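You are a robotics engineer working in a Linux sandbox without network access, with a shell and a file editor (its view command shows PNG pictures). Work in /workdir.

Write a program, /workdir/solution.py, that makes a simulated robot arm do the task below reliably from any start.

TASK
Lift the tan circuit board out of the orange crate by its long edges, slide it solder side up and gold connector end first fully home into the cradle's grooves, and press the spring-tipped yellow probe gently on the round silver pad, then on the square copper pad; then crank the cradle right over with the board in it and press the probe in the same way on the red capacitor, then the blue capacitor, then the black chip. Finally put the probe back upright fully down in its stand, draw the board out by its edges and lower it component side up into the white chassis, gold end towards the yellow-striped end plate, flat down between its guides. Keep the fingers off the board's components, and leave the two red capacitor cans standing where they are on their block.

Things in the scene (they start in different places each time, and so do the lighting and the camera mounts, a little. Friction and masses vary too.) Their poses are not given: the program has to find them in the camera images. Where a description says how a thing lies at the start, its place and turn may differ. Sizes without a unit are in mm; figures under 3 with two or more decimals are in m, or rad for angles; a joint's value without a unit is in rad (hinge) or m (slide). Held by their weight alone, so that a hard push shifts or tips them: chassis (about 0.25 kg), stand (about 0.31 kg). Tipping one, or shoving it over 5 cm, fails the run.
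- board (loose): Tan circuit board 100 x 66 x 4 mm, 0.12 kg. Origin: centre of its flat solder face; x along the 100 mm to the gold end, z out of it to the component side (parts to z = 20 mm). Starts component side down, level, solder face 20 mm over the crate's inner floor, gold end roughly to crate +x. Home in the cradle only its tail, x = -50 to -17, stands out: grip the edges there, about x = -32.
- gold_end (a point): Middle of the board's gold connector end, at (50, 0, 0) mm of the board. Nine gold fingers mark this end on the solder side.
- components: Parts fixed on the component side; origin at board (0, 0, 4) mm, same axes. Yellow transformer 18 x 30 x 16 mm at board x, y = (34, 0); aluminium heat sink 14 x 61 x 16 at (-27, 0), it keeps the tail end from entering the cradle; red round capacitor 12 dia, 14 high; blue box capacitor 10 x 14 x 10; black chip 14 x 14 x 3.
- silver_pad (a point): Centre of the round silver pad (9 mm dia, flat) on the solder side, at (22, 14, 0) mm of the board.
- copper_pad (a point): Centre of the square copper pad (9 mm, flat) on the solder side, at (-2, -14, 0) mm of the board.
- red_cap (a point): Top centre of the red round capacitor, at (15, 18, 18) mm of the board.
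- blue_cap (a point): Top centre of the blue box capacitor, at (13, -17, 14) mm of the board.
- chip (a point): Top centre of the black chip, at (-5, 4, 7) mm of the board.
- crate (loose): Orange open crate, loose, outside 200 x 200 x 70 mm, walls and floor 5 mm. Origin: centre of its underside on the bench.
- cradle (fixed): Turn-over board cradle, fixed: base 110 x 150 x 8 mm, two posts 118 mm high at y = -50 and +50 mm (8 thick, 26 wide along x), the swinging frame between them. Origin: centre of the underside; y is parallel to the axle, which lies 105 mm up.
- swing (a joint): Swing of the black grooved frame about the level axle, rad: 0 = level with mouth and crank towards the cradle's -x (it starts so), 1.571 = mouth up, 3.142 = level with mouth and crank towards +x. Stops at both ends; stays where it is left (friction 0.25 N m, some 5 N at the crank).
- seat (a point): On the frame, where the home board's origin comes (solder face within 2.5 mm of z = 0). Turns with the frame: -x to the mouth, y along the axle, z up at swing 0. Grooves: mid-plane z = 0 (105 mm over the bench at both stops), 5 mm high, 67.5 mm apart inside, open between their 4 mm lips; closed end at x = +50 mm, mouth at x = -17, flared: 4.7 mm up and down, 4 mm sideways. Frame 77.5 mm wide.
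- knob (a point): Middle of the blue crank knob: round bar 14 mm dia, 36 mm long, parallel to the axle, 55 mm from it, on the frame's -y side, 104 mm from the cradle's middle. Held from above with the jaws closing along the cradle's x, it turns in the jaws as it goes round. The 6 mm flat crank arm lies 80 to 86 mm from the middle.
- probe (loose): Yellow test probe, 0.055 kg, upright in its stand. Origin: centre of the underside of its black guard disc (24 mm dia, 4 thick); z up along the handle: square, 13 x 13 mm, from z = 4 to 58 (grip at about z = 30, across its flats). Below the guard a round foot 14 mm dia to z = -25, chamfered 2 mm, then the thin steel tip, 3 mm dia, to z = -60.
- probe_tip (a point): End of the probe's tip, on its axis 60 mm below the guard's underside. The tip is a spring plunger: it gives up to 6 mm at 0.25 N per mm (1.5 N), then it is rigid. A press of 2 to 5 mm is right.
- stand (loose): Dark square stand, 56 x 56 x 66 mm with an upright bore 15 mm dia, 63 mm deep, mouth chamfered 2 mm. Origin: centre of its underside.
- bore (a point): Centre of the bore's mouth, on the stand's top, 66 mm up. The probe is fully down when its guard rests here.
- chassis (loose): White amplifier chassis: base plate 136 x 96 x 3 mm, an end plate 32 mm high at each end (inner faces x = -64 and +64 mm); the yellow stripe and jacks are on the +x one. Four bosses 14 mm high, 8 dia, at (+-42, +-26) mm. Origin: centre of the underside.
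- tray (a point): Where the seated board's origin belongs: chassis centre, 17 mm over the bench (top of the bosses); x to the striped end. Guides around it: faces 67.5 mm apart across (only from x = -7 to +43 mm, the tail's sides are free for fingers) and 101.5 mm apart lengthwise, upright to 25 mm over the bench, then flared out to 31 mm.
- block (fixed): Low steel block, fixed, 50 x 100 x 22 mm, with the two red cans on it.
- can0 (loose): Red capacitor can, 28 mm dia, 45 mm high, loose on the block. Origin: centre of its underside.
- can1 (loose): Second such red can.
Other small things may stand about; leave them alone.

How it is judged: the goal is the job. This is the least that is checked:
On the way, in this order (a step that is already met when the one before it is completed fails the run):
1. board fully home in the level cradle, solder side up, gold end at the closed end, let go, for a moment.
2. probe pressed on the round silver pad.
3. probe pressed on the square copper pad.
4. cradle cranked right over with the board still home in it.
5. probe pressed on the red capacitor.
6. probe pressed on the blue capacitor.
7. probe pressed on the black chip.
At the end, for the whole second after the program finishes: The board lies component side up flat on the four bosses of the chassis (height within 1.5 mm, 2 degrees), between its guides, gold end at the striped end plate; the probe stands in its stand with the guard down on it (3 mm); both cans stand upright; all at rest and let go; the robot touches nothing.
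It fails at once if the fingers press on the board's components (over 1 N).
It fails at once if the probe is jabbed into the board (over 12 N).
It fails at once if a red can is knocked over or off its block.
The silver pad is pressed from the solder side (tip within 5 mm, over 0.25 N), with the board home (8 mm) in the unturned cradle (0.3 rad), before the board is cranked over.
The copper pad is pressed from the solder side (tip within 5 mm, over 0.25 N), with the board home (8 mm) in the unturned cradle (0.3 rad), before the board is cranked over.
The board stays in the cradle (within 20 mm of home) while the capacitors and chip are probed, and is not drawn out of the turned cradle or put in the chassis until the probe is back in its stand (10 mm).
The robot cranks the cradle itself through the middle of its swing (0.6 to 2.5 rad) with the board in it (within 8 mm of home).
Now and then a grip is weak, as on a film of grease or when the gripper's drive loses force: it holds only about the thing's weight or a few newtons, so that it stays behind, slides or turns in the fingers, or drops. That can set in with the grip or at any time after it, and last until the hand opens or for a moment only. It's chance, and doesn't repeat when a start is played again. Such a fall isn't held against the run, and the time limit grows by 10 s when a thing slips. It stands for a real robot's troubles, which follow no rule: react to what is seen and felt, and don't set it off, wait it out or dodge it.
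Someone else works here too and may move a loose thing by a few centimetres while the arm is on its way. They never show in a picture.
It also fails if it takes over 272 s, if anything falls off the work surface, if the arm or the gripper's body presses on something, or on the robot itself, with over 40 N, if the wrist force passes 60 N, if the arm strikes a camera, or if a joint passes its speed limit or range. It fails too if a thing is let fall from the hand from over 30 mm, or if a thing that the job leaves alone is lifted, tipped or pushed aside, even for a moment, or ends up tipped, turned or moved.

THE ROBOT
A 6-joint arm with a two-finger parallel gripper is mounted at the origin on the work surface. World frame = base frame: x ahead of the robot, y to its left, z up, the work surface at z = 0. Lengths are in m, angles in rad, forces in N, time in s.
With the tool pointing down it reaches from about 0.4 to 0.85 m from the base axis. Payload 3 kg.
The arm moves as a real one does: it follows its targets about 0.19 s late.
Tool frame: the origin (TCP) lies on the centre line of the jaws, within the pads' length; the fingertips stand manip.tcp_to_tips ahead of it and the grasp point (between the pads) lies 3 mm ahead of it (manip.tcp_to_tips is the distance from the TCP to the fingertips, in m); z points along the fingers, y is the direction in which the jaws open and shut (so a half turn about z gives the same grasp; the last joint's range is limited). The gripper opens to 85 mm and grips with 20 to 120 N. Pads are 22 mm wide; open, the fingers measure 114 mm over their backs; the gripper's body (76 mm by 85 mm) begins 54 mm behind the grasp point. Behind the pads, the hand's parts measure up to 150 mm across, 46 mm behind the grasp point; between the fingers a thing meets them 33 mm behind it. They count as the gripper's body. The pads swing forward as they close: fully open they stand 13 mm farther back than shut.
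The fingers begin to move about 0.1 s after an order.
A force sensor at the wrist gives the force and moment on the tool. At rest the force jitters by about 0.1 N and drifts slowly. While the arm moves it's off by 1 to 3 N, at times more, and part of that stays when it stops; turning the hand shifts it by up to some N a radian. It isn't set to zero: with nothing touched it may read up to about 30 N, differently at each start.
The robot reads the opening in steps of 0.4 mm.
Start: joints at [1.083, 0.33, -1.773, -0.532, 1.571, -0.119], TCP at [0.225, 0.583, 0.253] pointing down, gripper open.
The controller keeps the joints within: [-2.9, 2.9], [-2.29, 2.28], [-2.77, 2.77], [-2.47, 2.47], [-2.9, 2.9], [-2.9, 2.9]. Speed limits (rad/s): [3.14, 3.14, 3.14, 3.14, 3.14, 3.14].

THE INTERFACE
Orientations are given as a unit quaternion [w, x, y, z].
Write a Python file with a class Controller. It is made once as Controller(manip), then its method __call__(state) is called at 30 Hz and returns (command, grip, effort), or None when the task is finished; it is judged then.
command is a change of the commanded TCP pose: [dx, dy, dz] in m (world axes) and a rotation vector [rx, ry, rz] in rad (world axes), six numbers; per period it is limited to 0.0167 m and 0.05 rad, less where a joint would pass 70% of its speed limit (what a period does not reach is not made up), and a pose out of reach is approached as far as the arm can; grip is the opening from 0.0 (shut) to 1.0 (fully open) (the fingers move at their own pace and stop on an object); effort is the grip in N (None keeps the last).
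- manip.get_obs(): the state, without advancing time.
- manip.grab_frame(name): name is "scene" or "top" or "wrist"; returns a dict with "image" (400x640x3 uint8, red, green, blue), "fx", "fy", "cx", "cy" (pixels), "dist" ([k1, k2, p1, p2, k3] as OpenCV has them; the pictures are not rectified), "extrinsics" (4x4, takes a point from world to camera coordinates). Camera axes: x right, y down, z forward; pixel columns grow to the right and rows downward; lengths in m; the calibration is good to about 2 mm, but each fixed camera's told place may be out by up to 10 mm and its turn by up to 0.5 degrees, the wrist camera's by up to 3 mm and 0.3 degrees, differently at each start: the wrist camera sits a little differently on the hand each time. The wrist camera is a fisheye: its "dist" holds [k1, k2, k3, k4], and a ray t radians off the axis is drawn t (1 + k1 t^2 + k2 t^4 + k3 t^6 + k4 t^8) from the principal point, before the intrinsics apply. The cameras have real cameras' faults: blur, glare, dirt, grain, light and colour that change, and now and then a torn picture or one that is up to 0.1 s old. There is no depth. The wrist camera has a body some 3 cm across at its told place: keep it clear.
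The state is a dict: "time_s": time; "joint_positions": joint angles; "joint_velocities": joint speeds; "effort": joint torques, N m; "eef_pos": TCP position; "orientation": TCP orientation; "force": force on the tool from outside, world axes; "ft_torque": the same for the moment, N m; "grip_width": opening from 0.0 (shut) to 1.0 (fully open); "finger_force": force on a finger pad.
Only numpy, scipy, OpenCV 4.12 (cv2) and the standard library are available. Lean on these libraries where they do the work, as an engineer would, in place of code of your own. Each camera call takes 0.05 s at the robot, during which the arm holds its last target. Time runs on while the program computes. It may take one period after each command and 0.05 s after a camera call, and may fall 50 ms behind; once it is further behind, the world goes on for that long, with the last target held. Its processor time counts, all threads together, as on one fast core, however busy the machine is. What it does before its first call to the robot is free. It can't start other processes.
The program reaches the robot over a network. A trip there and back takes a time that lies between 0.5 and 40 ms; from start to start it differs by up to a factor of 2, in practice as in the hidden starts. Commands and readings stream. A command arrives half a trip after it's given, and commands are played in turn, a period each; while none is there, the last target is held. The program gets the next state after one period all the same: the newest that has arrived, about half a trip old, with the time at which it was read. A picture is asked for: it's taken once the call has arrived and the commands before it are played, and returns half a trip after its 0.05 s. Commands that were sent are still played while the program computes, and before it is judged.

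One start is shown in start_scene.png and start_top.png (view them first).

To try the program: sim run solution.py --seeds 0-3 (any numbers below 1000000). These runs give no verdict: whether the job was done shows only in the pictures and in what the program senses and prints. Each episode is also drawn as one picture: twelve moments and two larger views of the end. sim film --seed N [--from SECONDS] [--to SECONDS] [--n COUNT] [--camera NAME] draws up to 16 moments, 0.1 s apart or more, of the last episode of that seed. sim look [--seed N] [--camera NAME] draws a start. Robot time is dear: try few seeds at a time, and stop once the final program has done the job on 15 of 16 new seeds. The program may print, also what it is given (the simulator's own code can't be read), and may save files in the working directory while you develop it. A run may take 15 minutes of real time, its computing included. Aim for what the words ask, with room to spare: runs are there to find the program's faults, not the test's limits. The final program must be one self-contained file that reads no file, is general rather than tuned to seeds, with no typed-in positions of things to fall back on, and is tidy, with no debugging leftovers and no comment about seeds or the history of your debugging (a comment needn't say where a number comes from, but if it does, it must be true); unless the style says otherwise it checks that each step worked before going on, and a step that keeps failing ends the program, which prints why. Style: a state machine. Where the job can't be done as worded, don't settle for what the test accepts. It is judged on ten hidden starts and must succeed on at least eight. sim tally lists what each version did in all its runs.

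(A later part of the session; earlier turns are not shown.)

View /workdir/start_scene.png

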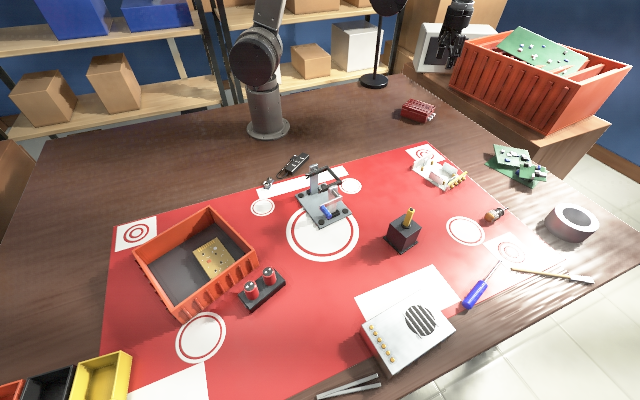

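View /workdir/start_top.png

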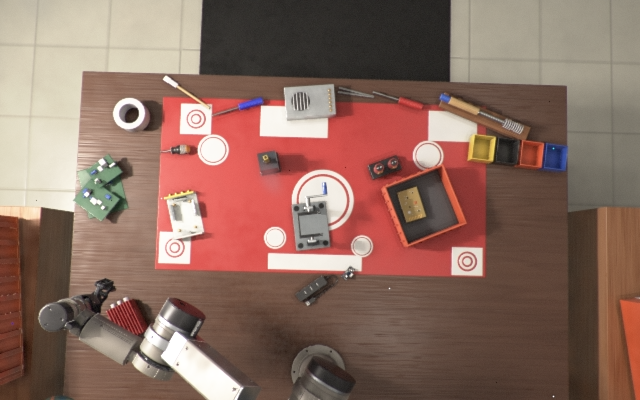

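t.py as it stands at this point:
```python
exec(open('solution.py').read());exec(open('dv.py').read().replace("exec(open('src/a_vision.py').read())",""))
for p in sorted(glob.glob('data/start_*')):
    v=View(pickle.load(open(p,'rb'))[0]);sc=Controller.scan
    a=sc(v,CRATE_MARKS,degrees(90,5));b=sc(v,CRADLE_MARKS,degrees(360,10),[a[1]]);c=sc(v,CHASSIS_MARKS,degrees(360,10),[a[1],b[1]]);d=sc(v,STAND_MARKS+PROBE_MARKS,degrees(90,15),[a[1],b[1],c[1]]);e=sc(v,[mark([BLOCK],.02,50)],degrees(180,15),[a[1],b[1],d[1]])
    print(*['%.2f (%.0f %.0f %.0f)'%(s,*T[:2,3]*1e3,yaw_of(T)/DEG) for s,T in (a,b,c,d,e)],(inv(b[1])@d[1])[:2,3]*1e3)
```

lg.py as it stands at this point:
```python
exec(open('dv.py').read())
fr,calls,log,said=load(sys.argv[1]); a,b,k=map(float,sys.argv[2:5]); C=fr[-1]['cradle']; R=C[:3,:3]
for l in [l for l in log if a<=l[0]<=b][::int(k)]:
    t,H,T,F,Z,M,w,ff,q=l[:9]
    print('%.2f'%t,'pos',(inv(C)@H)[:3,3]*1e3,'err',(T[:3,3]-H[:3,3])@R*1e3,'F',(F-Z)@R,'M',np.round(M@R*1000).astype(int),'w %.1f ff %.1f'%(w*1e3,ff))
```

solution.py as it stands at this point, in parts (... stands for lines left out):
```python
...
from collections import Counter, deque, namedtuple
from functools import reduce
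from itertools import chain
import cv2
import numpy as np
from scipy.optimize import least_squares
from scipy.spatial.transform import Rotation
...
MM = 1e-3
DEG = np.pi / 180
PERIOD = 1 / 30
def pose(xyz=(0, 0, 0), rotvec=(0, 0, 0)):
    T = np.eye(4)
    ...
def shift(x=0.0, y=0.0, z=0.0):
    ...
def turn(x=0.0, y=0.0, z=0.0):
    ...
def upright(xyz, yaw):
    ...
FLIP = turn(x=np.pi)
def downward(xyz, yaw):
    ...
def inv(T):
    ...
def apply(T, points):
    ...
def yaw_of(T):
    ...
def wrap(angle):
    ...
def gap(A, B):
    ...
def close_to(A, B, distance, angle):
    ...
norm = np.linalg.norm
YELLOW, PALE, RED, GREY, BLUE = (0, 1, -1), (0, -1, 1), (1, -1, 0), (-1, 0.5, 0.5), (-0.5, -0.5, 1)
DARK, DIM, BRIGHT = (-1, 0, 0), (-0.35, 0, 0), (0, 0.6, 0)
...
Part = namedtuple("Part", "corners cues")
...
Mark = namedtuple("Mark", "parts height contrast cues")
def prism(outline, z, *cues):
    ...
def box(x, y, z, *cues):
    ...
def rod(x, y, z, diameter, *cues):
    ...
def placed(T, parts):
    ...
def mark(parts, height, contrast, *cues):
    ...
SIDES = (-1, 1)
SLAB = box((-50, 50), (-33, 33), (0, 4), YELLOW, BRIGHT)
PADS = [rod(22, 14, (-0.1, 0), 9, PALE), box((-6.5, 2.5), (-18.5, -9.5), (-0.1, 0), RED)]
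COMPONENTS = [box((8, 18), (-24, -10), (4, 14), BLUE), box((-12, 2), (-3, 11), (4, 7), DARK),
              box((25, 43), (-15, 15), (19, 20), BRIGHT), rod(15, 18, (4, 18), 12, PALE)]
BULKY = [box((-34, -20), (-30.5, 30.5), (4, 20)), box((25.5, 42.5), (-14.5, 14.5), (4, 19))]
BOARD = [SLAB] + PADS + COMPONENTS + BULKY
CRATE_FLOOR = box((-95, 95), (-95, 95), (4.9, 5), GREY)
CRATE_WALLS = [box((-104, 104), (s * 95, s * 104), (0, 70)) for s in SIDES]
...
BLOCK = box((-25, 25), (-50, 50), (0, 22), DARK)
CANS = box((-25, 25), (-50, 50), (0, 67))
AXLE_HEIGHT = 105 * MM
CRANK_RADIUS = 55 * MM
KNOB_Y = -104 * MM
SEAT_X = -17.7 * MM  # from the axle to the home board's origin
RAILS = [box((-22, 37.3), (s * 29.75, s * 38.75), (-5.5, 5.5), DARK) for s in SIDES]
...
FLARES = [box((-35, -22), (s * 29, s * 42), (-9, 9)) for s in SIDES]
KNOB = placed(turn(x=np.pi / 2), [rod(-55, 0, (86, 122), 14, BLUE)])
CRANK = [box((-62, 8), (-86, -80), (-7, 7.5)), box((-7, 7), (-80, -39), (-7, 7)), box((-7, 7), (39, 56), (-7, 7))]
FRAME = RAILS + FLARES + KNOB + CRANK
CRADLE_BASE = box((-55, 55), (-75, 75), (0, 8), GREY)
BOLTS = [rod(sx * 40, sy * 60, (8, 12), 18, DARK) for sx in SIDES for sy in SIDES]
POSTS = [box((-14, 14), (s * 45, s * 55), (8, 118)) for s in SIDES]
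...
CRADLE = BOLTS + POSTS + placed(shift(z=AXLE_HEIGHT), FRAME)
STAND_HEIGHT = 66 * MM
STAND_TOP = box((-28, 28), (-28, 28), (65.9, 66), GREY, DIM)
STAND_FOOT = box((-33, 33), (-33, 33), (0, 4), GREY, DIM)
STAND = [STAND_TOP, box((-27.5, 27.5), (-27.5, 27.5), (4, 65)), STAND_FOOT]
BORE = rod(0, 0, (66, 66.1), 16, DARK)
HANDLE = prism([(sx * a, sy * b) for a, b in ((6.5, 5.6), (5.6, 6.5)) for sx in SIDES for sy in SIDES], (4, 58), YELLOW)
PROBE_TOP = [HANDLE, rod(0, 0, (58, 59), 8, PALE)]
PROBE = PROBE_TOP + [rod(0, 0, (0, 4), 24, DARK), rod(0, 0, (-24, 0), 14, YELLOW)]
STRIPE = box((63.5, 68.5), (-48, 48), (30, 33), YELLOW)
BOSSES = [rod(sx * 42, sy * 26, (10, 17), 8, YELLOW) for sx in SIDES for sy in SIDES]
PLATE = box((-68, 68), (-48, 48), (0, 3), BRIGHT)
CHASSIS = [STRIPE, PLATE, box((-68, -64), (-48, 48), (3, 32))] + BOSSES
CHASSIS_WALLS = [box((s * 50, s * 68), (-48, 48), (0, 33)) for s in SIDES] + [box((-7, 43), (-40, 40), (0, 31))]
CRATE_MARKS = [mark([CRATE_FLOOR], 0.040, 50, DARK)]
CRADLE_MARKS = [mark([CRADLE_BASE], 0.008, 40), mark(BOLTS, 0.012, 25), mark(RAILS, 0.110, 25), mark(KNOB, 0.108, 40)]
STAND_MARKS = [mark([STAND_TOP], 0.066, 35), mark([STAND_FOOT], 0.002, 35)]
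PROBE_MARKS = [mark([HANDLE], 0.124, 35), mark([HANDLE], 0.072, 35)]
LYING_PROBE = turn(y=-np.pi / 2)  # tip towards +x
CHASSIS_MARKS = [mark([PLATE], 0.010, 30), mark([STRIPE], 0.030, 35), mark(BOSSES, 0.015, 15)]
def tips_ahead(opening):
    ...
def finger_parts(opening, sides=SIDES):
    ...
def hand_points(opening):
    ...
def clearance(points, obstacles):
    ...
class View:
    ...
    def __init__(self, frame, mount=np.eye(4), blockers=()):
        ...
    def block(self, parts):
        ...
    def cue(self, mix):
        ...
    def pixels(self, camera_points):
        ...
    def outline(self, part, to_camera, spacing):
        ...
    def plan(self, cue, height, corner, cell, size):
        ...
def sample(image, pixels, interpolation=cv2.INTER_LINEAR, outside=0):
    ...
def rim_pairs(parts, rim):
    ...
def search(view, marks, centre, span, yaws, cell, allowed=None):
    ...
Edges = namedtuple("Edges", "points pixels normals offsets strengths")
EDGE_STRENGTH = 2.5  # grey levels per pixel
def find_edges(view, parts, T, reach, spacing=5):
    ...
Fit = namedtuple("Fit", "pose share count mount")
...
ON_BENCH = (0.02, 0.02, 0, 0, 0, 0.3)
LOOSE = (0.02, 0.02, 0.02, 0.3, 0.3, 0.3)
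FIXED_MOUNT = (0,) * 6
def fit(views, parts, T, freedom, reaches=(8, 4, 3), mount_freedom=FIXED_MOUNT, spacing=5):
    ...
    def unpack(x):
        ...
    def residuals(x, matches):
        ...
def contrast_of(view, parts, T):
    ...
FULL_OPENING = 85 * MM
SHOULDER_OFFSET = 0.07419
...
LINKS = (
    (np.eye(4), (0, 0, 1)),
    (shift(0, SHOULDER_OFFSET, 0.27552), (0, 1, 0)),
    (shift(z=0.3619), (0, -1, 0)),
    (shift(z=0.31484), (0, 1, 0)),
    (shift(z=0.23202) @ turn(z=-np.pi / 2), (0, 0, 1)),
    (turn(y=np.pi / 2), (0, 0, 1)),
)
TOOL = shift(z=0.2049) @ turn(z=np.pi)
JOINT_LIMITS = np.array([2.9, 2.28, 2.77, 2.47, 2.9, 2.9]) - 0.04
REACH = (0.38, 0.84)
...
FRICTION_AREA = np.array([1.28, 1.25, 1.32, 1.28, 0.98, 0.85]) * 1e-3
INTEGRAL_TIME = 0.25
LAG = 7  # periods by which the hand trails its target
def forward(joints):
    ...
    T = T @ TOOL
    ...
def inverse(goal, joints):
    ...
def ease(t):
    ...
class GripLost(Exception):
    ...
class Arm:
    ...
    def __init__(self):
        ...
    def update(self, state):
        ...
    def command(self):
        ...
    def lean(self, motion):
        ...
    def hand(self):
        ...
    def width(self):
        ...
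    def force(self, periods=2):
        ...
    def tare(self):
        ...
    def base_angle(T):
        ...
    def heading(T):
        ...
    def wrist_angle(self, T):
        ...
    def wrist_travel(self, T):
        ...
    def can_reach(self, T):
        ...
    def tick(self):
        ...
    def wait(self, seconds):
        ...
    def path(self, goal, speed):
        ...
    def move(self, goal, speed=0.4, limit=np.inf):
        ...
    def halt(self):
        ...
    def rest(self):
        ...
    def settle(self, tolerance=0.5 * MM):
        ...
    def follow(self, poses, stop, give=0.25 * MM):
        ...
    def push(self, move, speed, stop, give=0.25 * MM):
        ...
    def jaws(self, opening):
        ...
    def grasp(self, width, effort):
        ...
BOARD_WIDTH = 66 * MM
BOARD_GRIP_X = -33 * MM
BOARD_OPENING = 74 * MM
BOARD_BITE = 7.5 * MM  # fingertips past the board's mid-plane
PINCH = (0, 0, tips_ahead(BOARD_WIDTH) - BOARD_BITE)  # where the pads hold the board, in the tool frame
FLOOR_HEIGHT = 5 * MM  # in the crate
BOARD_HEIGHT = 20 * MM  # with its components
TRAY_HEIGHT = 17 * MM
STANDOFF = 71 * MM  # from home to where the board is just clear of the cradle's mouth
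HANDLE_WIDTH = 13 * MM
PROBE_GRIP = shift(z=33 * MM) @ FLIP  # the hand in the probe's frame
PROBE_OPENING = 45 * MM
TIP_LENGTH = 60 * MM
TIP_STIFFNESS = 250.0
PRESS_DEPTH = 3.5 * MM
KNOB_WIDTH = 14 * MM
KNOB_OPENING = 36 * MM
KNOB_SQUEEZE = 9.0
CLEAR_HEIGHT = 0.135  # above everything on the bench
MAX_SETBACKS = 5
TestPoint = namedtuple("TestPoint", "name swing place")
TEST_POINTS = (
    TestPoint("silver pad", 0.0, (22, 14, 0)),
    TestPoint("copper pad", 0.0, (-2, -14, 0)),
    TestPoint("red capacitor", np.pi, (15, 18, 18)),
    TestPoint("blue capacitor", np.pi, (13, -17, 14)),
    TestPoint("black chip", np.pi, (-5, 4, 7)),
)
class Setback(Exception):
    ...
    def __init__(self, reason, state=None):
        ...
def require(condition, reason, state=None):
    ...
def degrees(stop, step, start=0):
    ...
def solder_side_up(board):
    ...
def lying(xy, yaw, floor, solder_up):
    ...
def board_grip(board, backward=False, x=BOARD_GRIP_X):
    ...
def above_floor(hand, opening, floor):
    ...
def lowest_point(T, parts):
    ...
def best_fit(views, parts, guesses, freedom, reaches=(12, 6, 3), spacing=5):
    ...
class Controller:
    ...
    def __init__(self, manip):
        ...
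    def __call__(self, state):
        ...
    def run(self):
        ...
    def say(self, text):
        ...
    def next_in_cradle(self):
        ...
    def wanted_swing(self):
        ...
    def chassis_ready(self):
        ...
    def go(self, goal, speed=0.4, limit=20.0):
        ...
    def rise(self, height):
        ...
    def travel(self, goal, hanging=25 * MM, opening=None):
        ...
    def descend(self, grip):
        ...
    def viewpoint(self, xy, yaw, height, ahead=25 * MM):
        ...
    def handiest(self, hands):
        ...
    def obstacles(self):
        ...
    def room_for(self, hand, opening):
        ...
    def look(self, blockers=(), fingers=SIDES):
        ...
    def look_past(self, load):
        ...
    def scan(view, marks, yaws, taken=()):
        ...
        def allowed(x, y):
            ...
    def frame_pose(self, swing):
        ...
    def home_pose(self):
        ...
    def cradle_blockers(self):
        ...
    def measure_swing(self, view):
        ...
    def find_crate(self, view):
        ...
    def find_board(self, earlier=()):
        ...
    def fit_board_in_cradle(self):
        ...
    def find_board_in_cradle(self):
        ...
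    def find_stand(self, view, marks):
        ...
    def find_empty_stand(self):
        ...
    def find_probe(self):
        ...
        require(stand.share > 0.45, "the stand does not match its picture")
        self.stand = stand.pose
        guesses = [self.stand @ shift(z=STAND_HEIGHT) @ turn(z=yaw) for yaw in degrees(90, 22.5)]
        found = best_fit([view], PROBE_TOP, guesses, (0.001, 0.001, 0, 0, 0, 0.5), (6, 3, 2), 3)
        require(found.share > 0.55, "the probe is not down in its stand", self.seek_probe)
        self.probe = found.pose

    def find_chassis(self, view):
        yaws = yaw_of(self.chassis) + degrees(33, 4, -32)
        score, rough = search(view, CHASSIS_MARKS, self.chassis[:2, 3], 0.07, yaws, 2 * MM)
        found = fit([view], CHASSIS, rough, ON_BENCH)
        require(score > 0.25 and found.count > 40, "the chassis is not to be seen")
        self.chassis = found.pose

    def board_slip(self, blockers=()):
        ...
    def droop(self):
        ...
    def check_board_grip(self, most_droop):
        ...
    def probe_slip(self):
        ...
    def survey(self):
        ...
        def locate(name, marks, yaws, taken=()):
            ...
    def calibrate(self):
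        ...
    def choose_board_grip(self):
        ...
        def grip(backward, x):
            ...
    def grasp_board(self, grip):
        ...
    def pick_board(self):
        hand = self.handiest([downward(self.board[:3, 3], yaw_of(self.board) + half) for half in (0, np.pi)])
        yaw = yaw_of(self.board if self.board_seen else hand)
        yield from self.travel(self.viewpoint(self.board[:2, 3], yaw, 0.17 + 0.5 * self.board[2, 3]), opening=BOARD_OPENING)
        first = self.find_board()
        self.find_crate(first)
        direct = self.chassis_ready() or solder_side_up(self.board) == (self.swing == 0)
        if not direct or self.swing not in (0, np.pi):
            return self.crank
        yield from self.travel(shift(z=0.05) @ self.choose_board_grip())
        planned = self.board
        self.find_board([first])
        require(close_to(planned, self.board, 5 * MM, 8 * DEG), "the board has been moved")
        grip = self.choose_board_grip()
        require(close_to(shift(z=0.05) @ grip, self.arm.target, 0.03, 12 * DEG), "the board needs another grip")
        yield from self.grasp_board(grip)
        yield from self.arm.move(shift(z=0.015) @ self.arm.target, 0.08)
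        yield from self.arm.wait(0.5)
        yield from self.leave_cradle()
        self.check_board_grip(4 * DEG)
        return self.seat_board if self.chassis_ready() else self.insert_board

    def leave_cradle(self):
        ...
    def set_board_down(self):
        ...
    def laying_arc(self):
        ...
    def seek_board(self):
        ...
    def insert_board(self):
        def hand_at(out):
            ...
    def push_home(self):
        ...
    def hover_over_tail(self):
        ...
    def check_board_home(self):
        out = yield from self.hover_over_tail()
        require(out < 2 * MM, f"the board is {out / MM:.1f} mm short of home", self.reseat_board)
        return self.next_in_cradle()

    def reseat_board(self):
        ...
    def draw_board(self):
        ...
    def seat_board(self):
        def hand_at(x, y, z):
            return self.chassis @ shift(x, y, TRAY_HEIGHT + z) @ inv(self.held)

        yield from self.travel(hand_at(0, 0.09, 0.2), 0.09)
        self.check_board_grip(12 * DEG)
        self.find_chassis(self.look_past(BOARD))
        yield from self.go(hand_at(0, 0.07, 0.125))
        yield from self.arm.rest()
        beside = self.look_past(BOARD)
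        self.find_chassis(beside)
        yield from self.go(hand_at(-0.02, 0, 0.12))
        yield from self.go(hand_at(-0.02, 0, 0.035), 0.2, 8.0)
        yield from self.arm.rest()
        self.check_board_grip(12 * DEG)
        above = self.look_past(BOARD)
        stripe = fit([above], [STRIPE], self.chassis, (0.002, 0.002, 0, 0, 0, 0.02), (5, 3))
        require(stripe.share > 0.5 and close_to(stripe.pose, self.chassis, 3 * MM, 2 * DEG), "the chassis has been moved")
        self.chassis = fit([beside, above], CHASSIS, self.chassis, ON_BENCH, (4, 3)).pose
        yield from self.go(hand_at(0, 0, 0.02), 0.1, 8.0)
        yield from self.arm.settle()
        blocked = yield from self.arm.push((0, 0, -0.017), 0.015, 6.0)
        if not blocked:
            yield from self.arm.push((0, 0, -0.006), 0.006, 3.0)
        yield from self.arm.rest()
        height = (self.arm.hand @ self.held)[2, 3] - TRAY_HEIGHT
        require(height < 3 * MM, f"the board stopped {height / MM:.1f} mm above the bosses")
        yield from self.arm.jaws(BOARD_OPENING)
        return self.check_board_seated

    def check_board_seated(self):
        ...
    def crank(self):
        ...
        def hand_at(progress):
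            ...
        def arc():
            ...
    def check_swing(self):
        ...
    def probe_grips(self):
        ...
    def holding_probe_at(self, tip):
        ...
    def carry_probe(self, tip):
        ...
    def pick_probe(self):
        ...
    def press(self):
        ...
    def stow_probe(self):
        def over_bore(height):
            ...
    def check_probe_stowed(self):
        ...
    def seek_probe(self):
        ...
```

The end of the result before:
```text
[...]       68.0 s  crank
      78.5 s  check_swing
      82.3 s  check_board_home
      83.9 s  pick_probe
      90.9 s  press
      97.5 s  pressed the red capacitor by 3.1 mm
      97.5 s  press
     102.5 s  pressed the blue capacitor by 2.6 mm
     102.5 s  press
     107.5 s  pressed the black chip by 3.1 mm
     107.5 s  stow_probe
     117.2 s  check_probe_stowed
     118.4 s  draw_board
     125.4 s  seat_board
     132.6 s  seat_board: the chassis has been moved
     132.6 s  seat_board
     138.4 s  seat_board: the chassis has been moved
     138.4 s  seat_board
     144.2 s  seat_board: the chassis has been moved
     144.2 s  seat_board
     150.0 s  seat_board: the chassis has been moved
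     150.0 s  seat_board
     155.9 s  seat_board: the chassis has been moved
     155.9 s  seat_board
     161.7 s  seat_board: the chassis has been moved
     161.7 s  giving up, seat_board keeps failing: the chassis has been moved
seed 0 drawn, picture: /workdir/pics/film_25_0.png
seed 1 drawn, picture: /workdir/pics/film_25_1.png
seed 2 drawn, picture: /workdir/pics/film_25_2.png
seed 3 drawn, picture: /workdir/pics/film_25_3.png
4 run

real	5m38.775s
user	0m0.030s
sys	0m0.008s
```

```bash
cd /workdir; cat > t.py <<'E'
exec(open('dv.py').read())
ims=[]
for run in (1353537514,1353380364,1353478032,1353509187):
    fr,calls,log,said=load(run)
    cs=[c for c in calls if c[0] in('find_chassis','seat_board')][:3]
    for c in cs:
        v=view_of(fr,c);print(c[0],full(c[4][0]),c[4][1:3]);im=draw(v,fr[c[1][0]]['f'],CHASSIS,c[4][0],1,False);ims.append(im)
tile(ims,3)
E
python3 t.py; python3 lg.py 1353380364 58 65 8;python3 lg.py 1353380364 72.5 75 8
```

View /workdir/m.png

```text
find_chassis (427.3 431.1 0.0 r [0.  0.  9.3]) (0.8181818181818182, 126)
find_chassis (427.3 431.6 0.0 r [0.   0.   9.32]) (0.8827586206896552, 128)
seat_board (427.3 431.6 0.0 r [0.   0.   9.32]) (0.0, 0)
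find_chassis (420.8 -368.2 0.0 r [ 0.    0.   -3.64]) (0.8578680203045685, 169)
find_chassis (421.2 -367.3 0.0 r [ 0.   0.  -3.6]) (0.8957055214723927, 146)
seat_board (421.2 -367.3 0.0 r [ 0.   0.  -3.6]) (0.0, 0)
find_chassis (521.2 306.4 0.0 r [  0.     0.   -17.88]) (0.906832298136646, 146)
find_chassis (521.2 306.8 0.0 r [  0.     0.   -17.79]) (0.9090909090909091, 130)
seat_board (521.2 306.8 0.0 r [  0.     0.   -17.79]) (0.0, 0)
find_chassis (546.8 -384.4 0.0 r [  0.    0.  -13.6]) (0.9230769230769231, 96)
find_chassis (547.3 -383.8 0.0 r [  0.     0.   -13.56]) (0.9047619047619048, 133)
seat_board (547.3 -383.8 0.0 r [  0.     0.   -13.56]) (0.0, 0)
58.00 pos [ -54.05 -103.84  101.02] err [-0.06 -0.16 -0.02] F [-0.83  0.01  0.15] M [  88  174 -248] w 13.9 ff 2.2
58.27 pos [ -54.04 -103.84  101.02] err [-0.07 -0.16 -0.02] F [-0.92  0.06  0.46] M [  93  227 -238] w 13.9 ff 5.2
58.53 pos [ -54.04 -103.84  101.02] err [-0.04 -0.16  1.91] F [-0.83  0.15  0.97] M [ 120  229 -235] w 13.5 ff 9.7
58.80 pos [ -54.04 -103.73  103.3 ] err [ 0.19 -0.34  3.99] F [-0.36 -7.19 -7.22] M [-1107   240  -194] w 13.5 ff 9.1
59.07 pos [ -53.96 -103.23  106.5 ] err [ 0.82 -1.49  5.84] F [  2.45 -14.48  -7.11] M [-2408  -396  -249] w 13.5 ff 9.1
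59.33 pos [ -53.64 -102.97  109.92] err [ 1.89 -2.36  8.25] F [ 6.25 -7.78 -8.27] M [-1232  -970  -240] w 13.5 ff 9.0
59.60 pos [ -52.5  -103.16  115.6 ] err [ 2.76 -2.37  9.24] F [-1.51  3.74 -6.84] M [ 751  397 -212] w 13.5 ff 8.9
59.87 pos [ -50.59 -104.36  124.31] err [ 3.85 -0.87  8.07] F [-4.27  0.92 -4.37] M [ 327  808 -233] w 13.9 ff 2.2
60.13 pos [ -47.01 -104.52  132.72] err [ 4.72 -0.6   7.95] F [-4.55  2.83 -4.21] M [ 495  788 -233] w 15.0 ff 2.2
60.40 pos [ -41.81 -104.73  141.72] err [ 6.04 -0.29  7.68] F [-5.1   3.02 -3.97] M [ 627  881 -252] w 15.3 ff 2.4
60.67 pos [ -34.84 -104.72  150.55] err [ 8.15 -0.17  7.46] F [-4.16  3.23 -2.2 ] M [ 617  889 -251] w 15.3 ff 2.4
60.93 pos [ -25.27 -104.73  158.89] err [ 9.92 -0.06  4.69] F [-5.46  2.76 -1.26] M [ 703 1040 -248] w 15.3 ff 2.8
61.20 pos [ -14.2  -105.17  164.74] err [10.98  0.69  1.42] F [-7.5   5.83  5.06] M [ 940 1524 -252] w 15.3 ff 3.9
61.47 pos [  -1.91 -105.41  167.62] err [11.07  1.03 -1.58] F [-7.03 -0.22  5.68] M [ 150 1213 -234] w 15.3 ff 3.1
61.73 pos [  10.83 -105.34  169.43] err [10.32  0.94 -6.72] F [-5.62  2.79  2.49] M [ 716  954 -257] w 15.3 ff 2.3
62.00 pos [  22.89 -104.76  163.87] err [ 9.24  0.37 -6.99] F [-4.59 -0.94  3.64] M [  76  784 -224] w 14.6 ff 2.0
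62.27 pos [  33.74 -104.45  155.66] err [ 7.75  0.05 -6.97] F [-4.25  0.5   3.38] M [  58  714 -243] w 14.2 ff 1.8
62.53 pos [  42.7  -104.39  146.73] err [ 6.08 -0.01 -8.12] F [-3.35  0.23  3.45] M [  99  723 -231] w 13.9 ff 2.5
62.80 pos [  49.24 -104.38  136.59] err [ 3.72 -0.01 -7.5 ] F [-4.67  1.06  3.5 ] M [ 256 1012 -237] w 13.5 ff 9.0
63.07 pos [  53.09 -104.67  127.89] err [ 1.63  0.42 -6.1 ] F [-5.82  5.98  4.63] M [1154 1111 -243] w 13.5 ff 9.5
63.33 pos [  54.87 -105.25  121.7 ] err [ 0.32  1.48 -5.33] F [-6.45 10.75  4.67] M [2145 1251 -251] w 13.5 ff 9.5
63.60 pos [  55.54 -105.36  117.35] err [-0.37  1.95 -4.9 ] F [-3.02  5.32  5.39] M [ 977  710 -199] w 13.5 ff 9.6
63.87 pos [  55.81 -105.29  114.77] err [-0.76  2.03 -3.27] F [-2.14  0.26  3.6 ] M [ 192  516 -214] w 13.5 ff 9.5
64.13 pos [  55.88 -104.96  113.66] err [-0.82  1.35 -3.47] F [  1.67 -14.8    5.31] M [-2592  -152  -283] w 13.5 ff 9.6
64.40 pos [  55.97 -104.96  111.2 ] err [-0.86  0.95 -3.09] F [ 1.5  -3.95  5.27] M [-663 -204 -283] w 13.5 ff 9.1
64.67 pos [  56.05 -104.86  109.31] err [-0.86  0.69 -3.29] F [  2.46 -13.85   4.23] M [-2300  -374  -287] w 13.5 ff 8.8
64.93 pos [  56.28 -104.68  107.95] err [-0.24 -0.02  0.29] F [-12.56   1.15  16.36] M [ 319 2316 -227] w 13.5 ff 10.2
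72.52 pos [  53.94 -104.18  132.35] err [ 0.06  0.18 -7.71] F [-0.34  0.54 -0.36] M [  89   63 -236] w 36.2 ff 0.0
72.78 pos [  54.02 -103.99  125.16] err [-0.03 -0.01 -0.52] F [0.05 0.04 0.32] M [  95   59 -222] w 36.2 ff 0.0
73.05 pos [  54.03 -103.96  124.68] err [-0.03 -0.04 -0.04] F [-0.09 -0.04  0.01] M [  93   49 -239] w 33.6 ff 0.0
73.32 pos [  55.65 -103.79  124.88] err [-1.66 -0.21 -0.23] F [ 8.15 -6.84 -3.75] M [-1260 -1533  -305] w 13.9 ff 4.1
73.58 pos [  55.67 -103.79  124.87] err [-1.67 -0.21 -0.23] F [ 9.09 -7.19 -3.8 ] M [-1320 -1705  -312] w 13.9 ff 4.6
73.85 pos [  55.83 -103.78  124.91] err [-1.2  -0.44 -1.82] F [ 5.26 -7.76 -4.68] M [-1401  -938  -307] w 13.5 ff 6.9
74.12 pos [  56.03 -104.64  123.88] err [-0.82  0.93 -4.5 ] F [-5.56  9.77 14.86] M [1918 1084 -255] w 13.5 ff 9.8
74.38 pos [  56.07 -105.11  121.31] err [-0.44  1.58 -6.27] F [-5.53  2.89 19.43] M [ 543 1120 -256] w 13.5 ff 10.7
74.65 pos [  56.07 -105.56  117.69] err [-0.46  2.14 -6.37] F [-4.92  2.05 20.19] M [ 415  952 -261] w 13.5 ff 11.4
74.92 pos [  56.07 -105.41  114.42] err [-0.58  1.98 -3.52] F [-2.91 -1.06 15.87] M [-141  589 -252] w 13.5 ff 8.6
```

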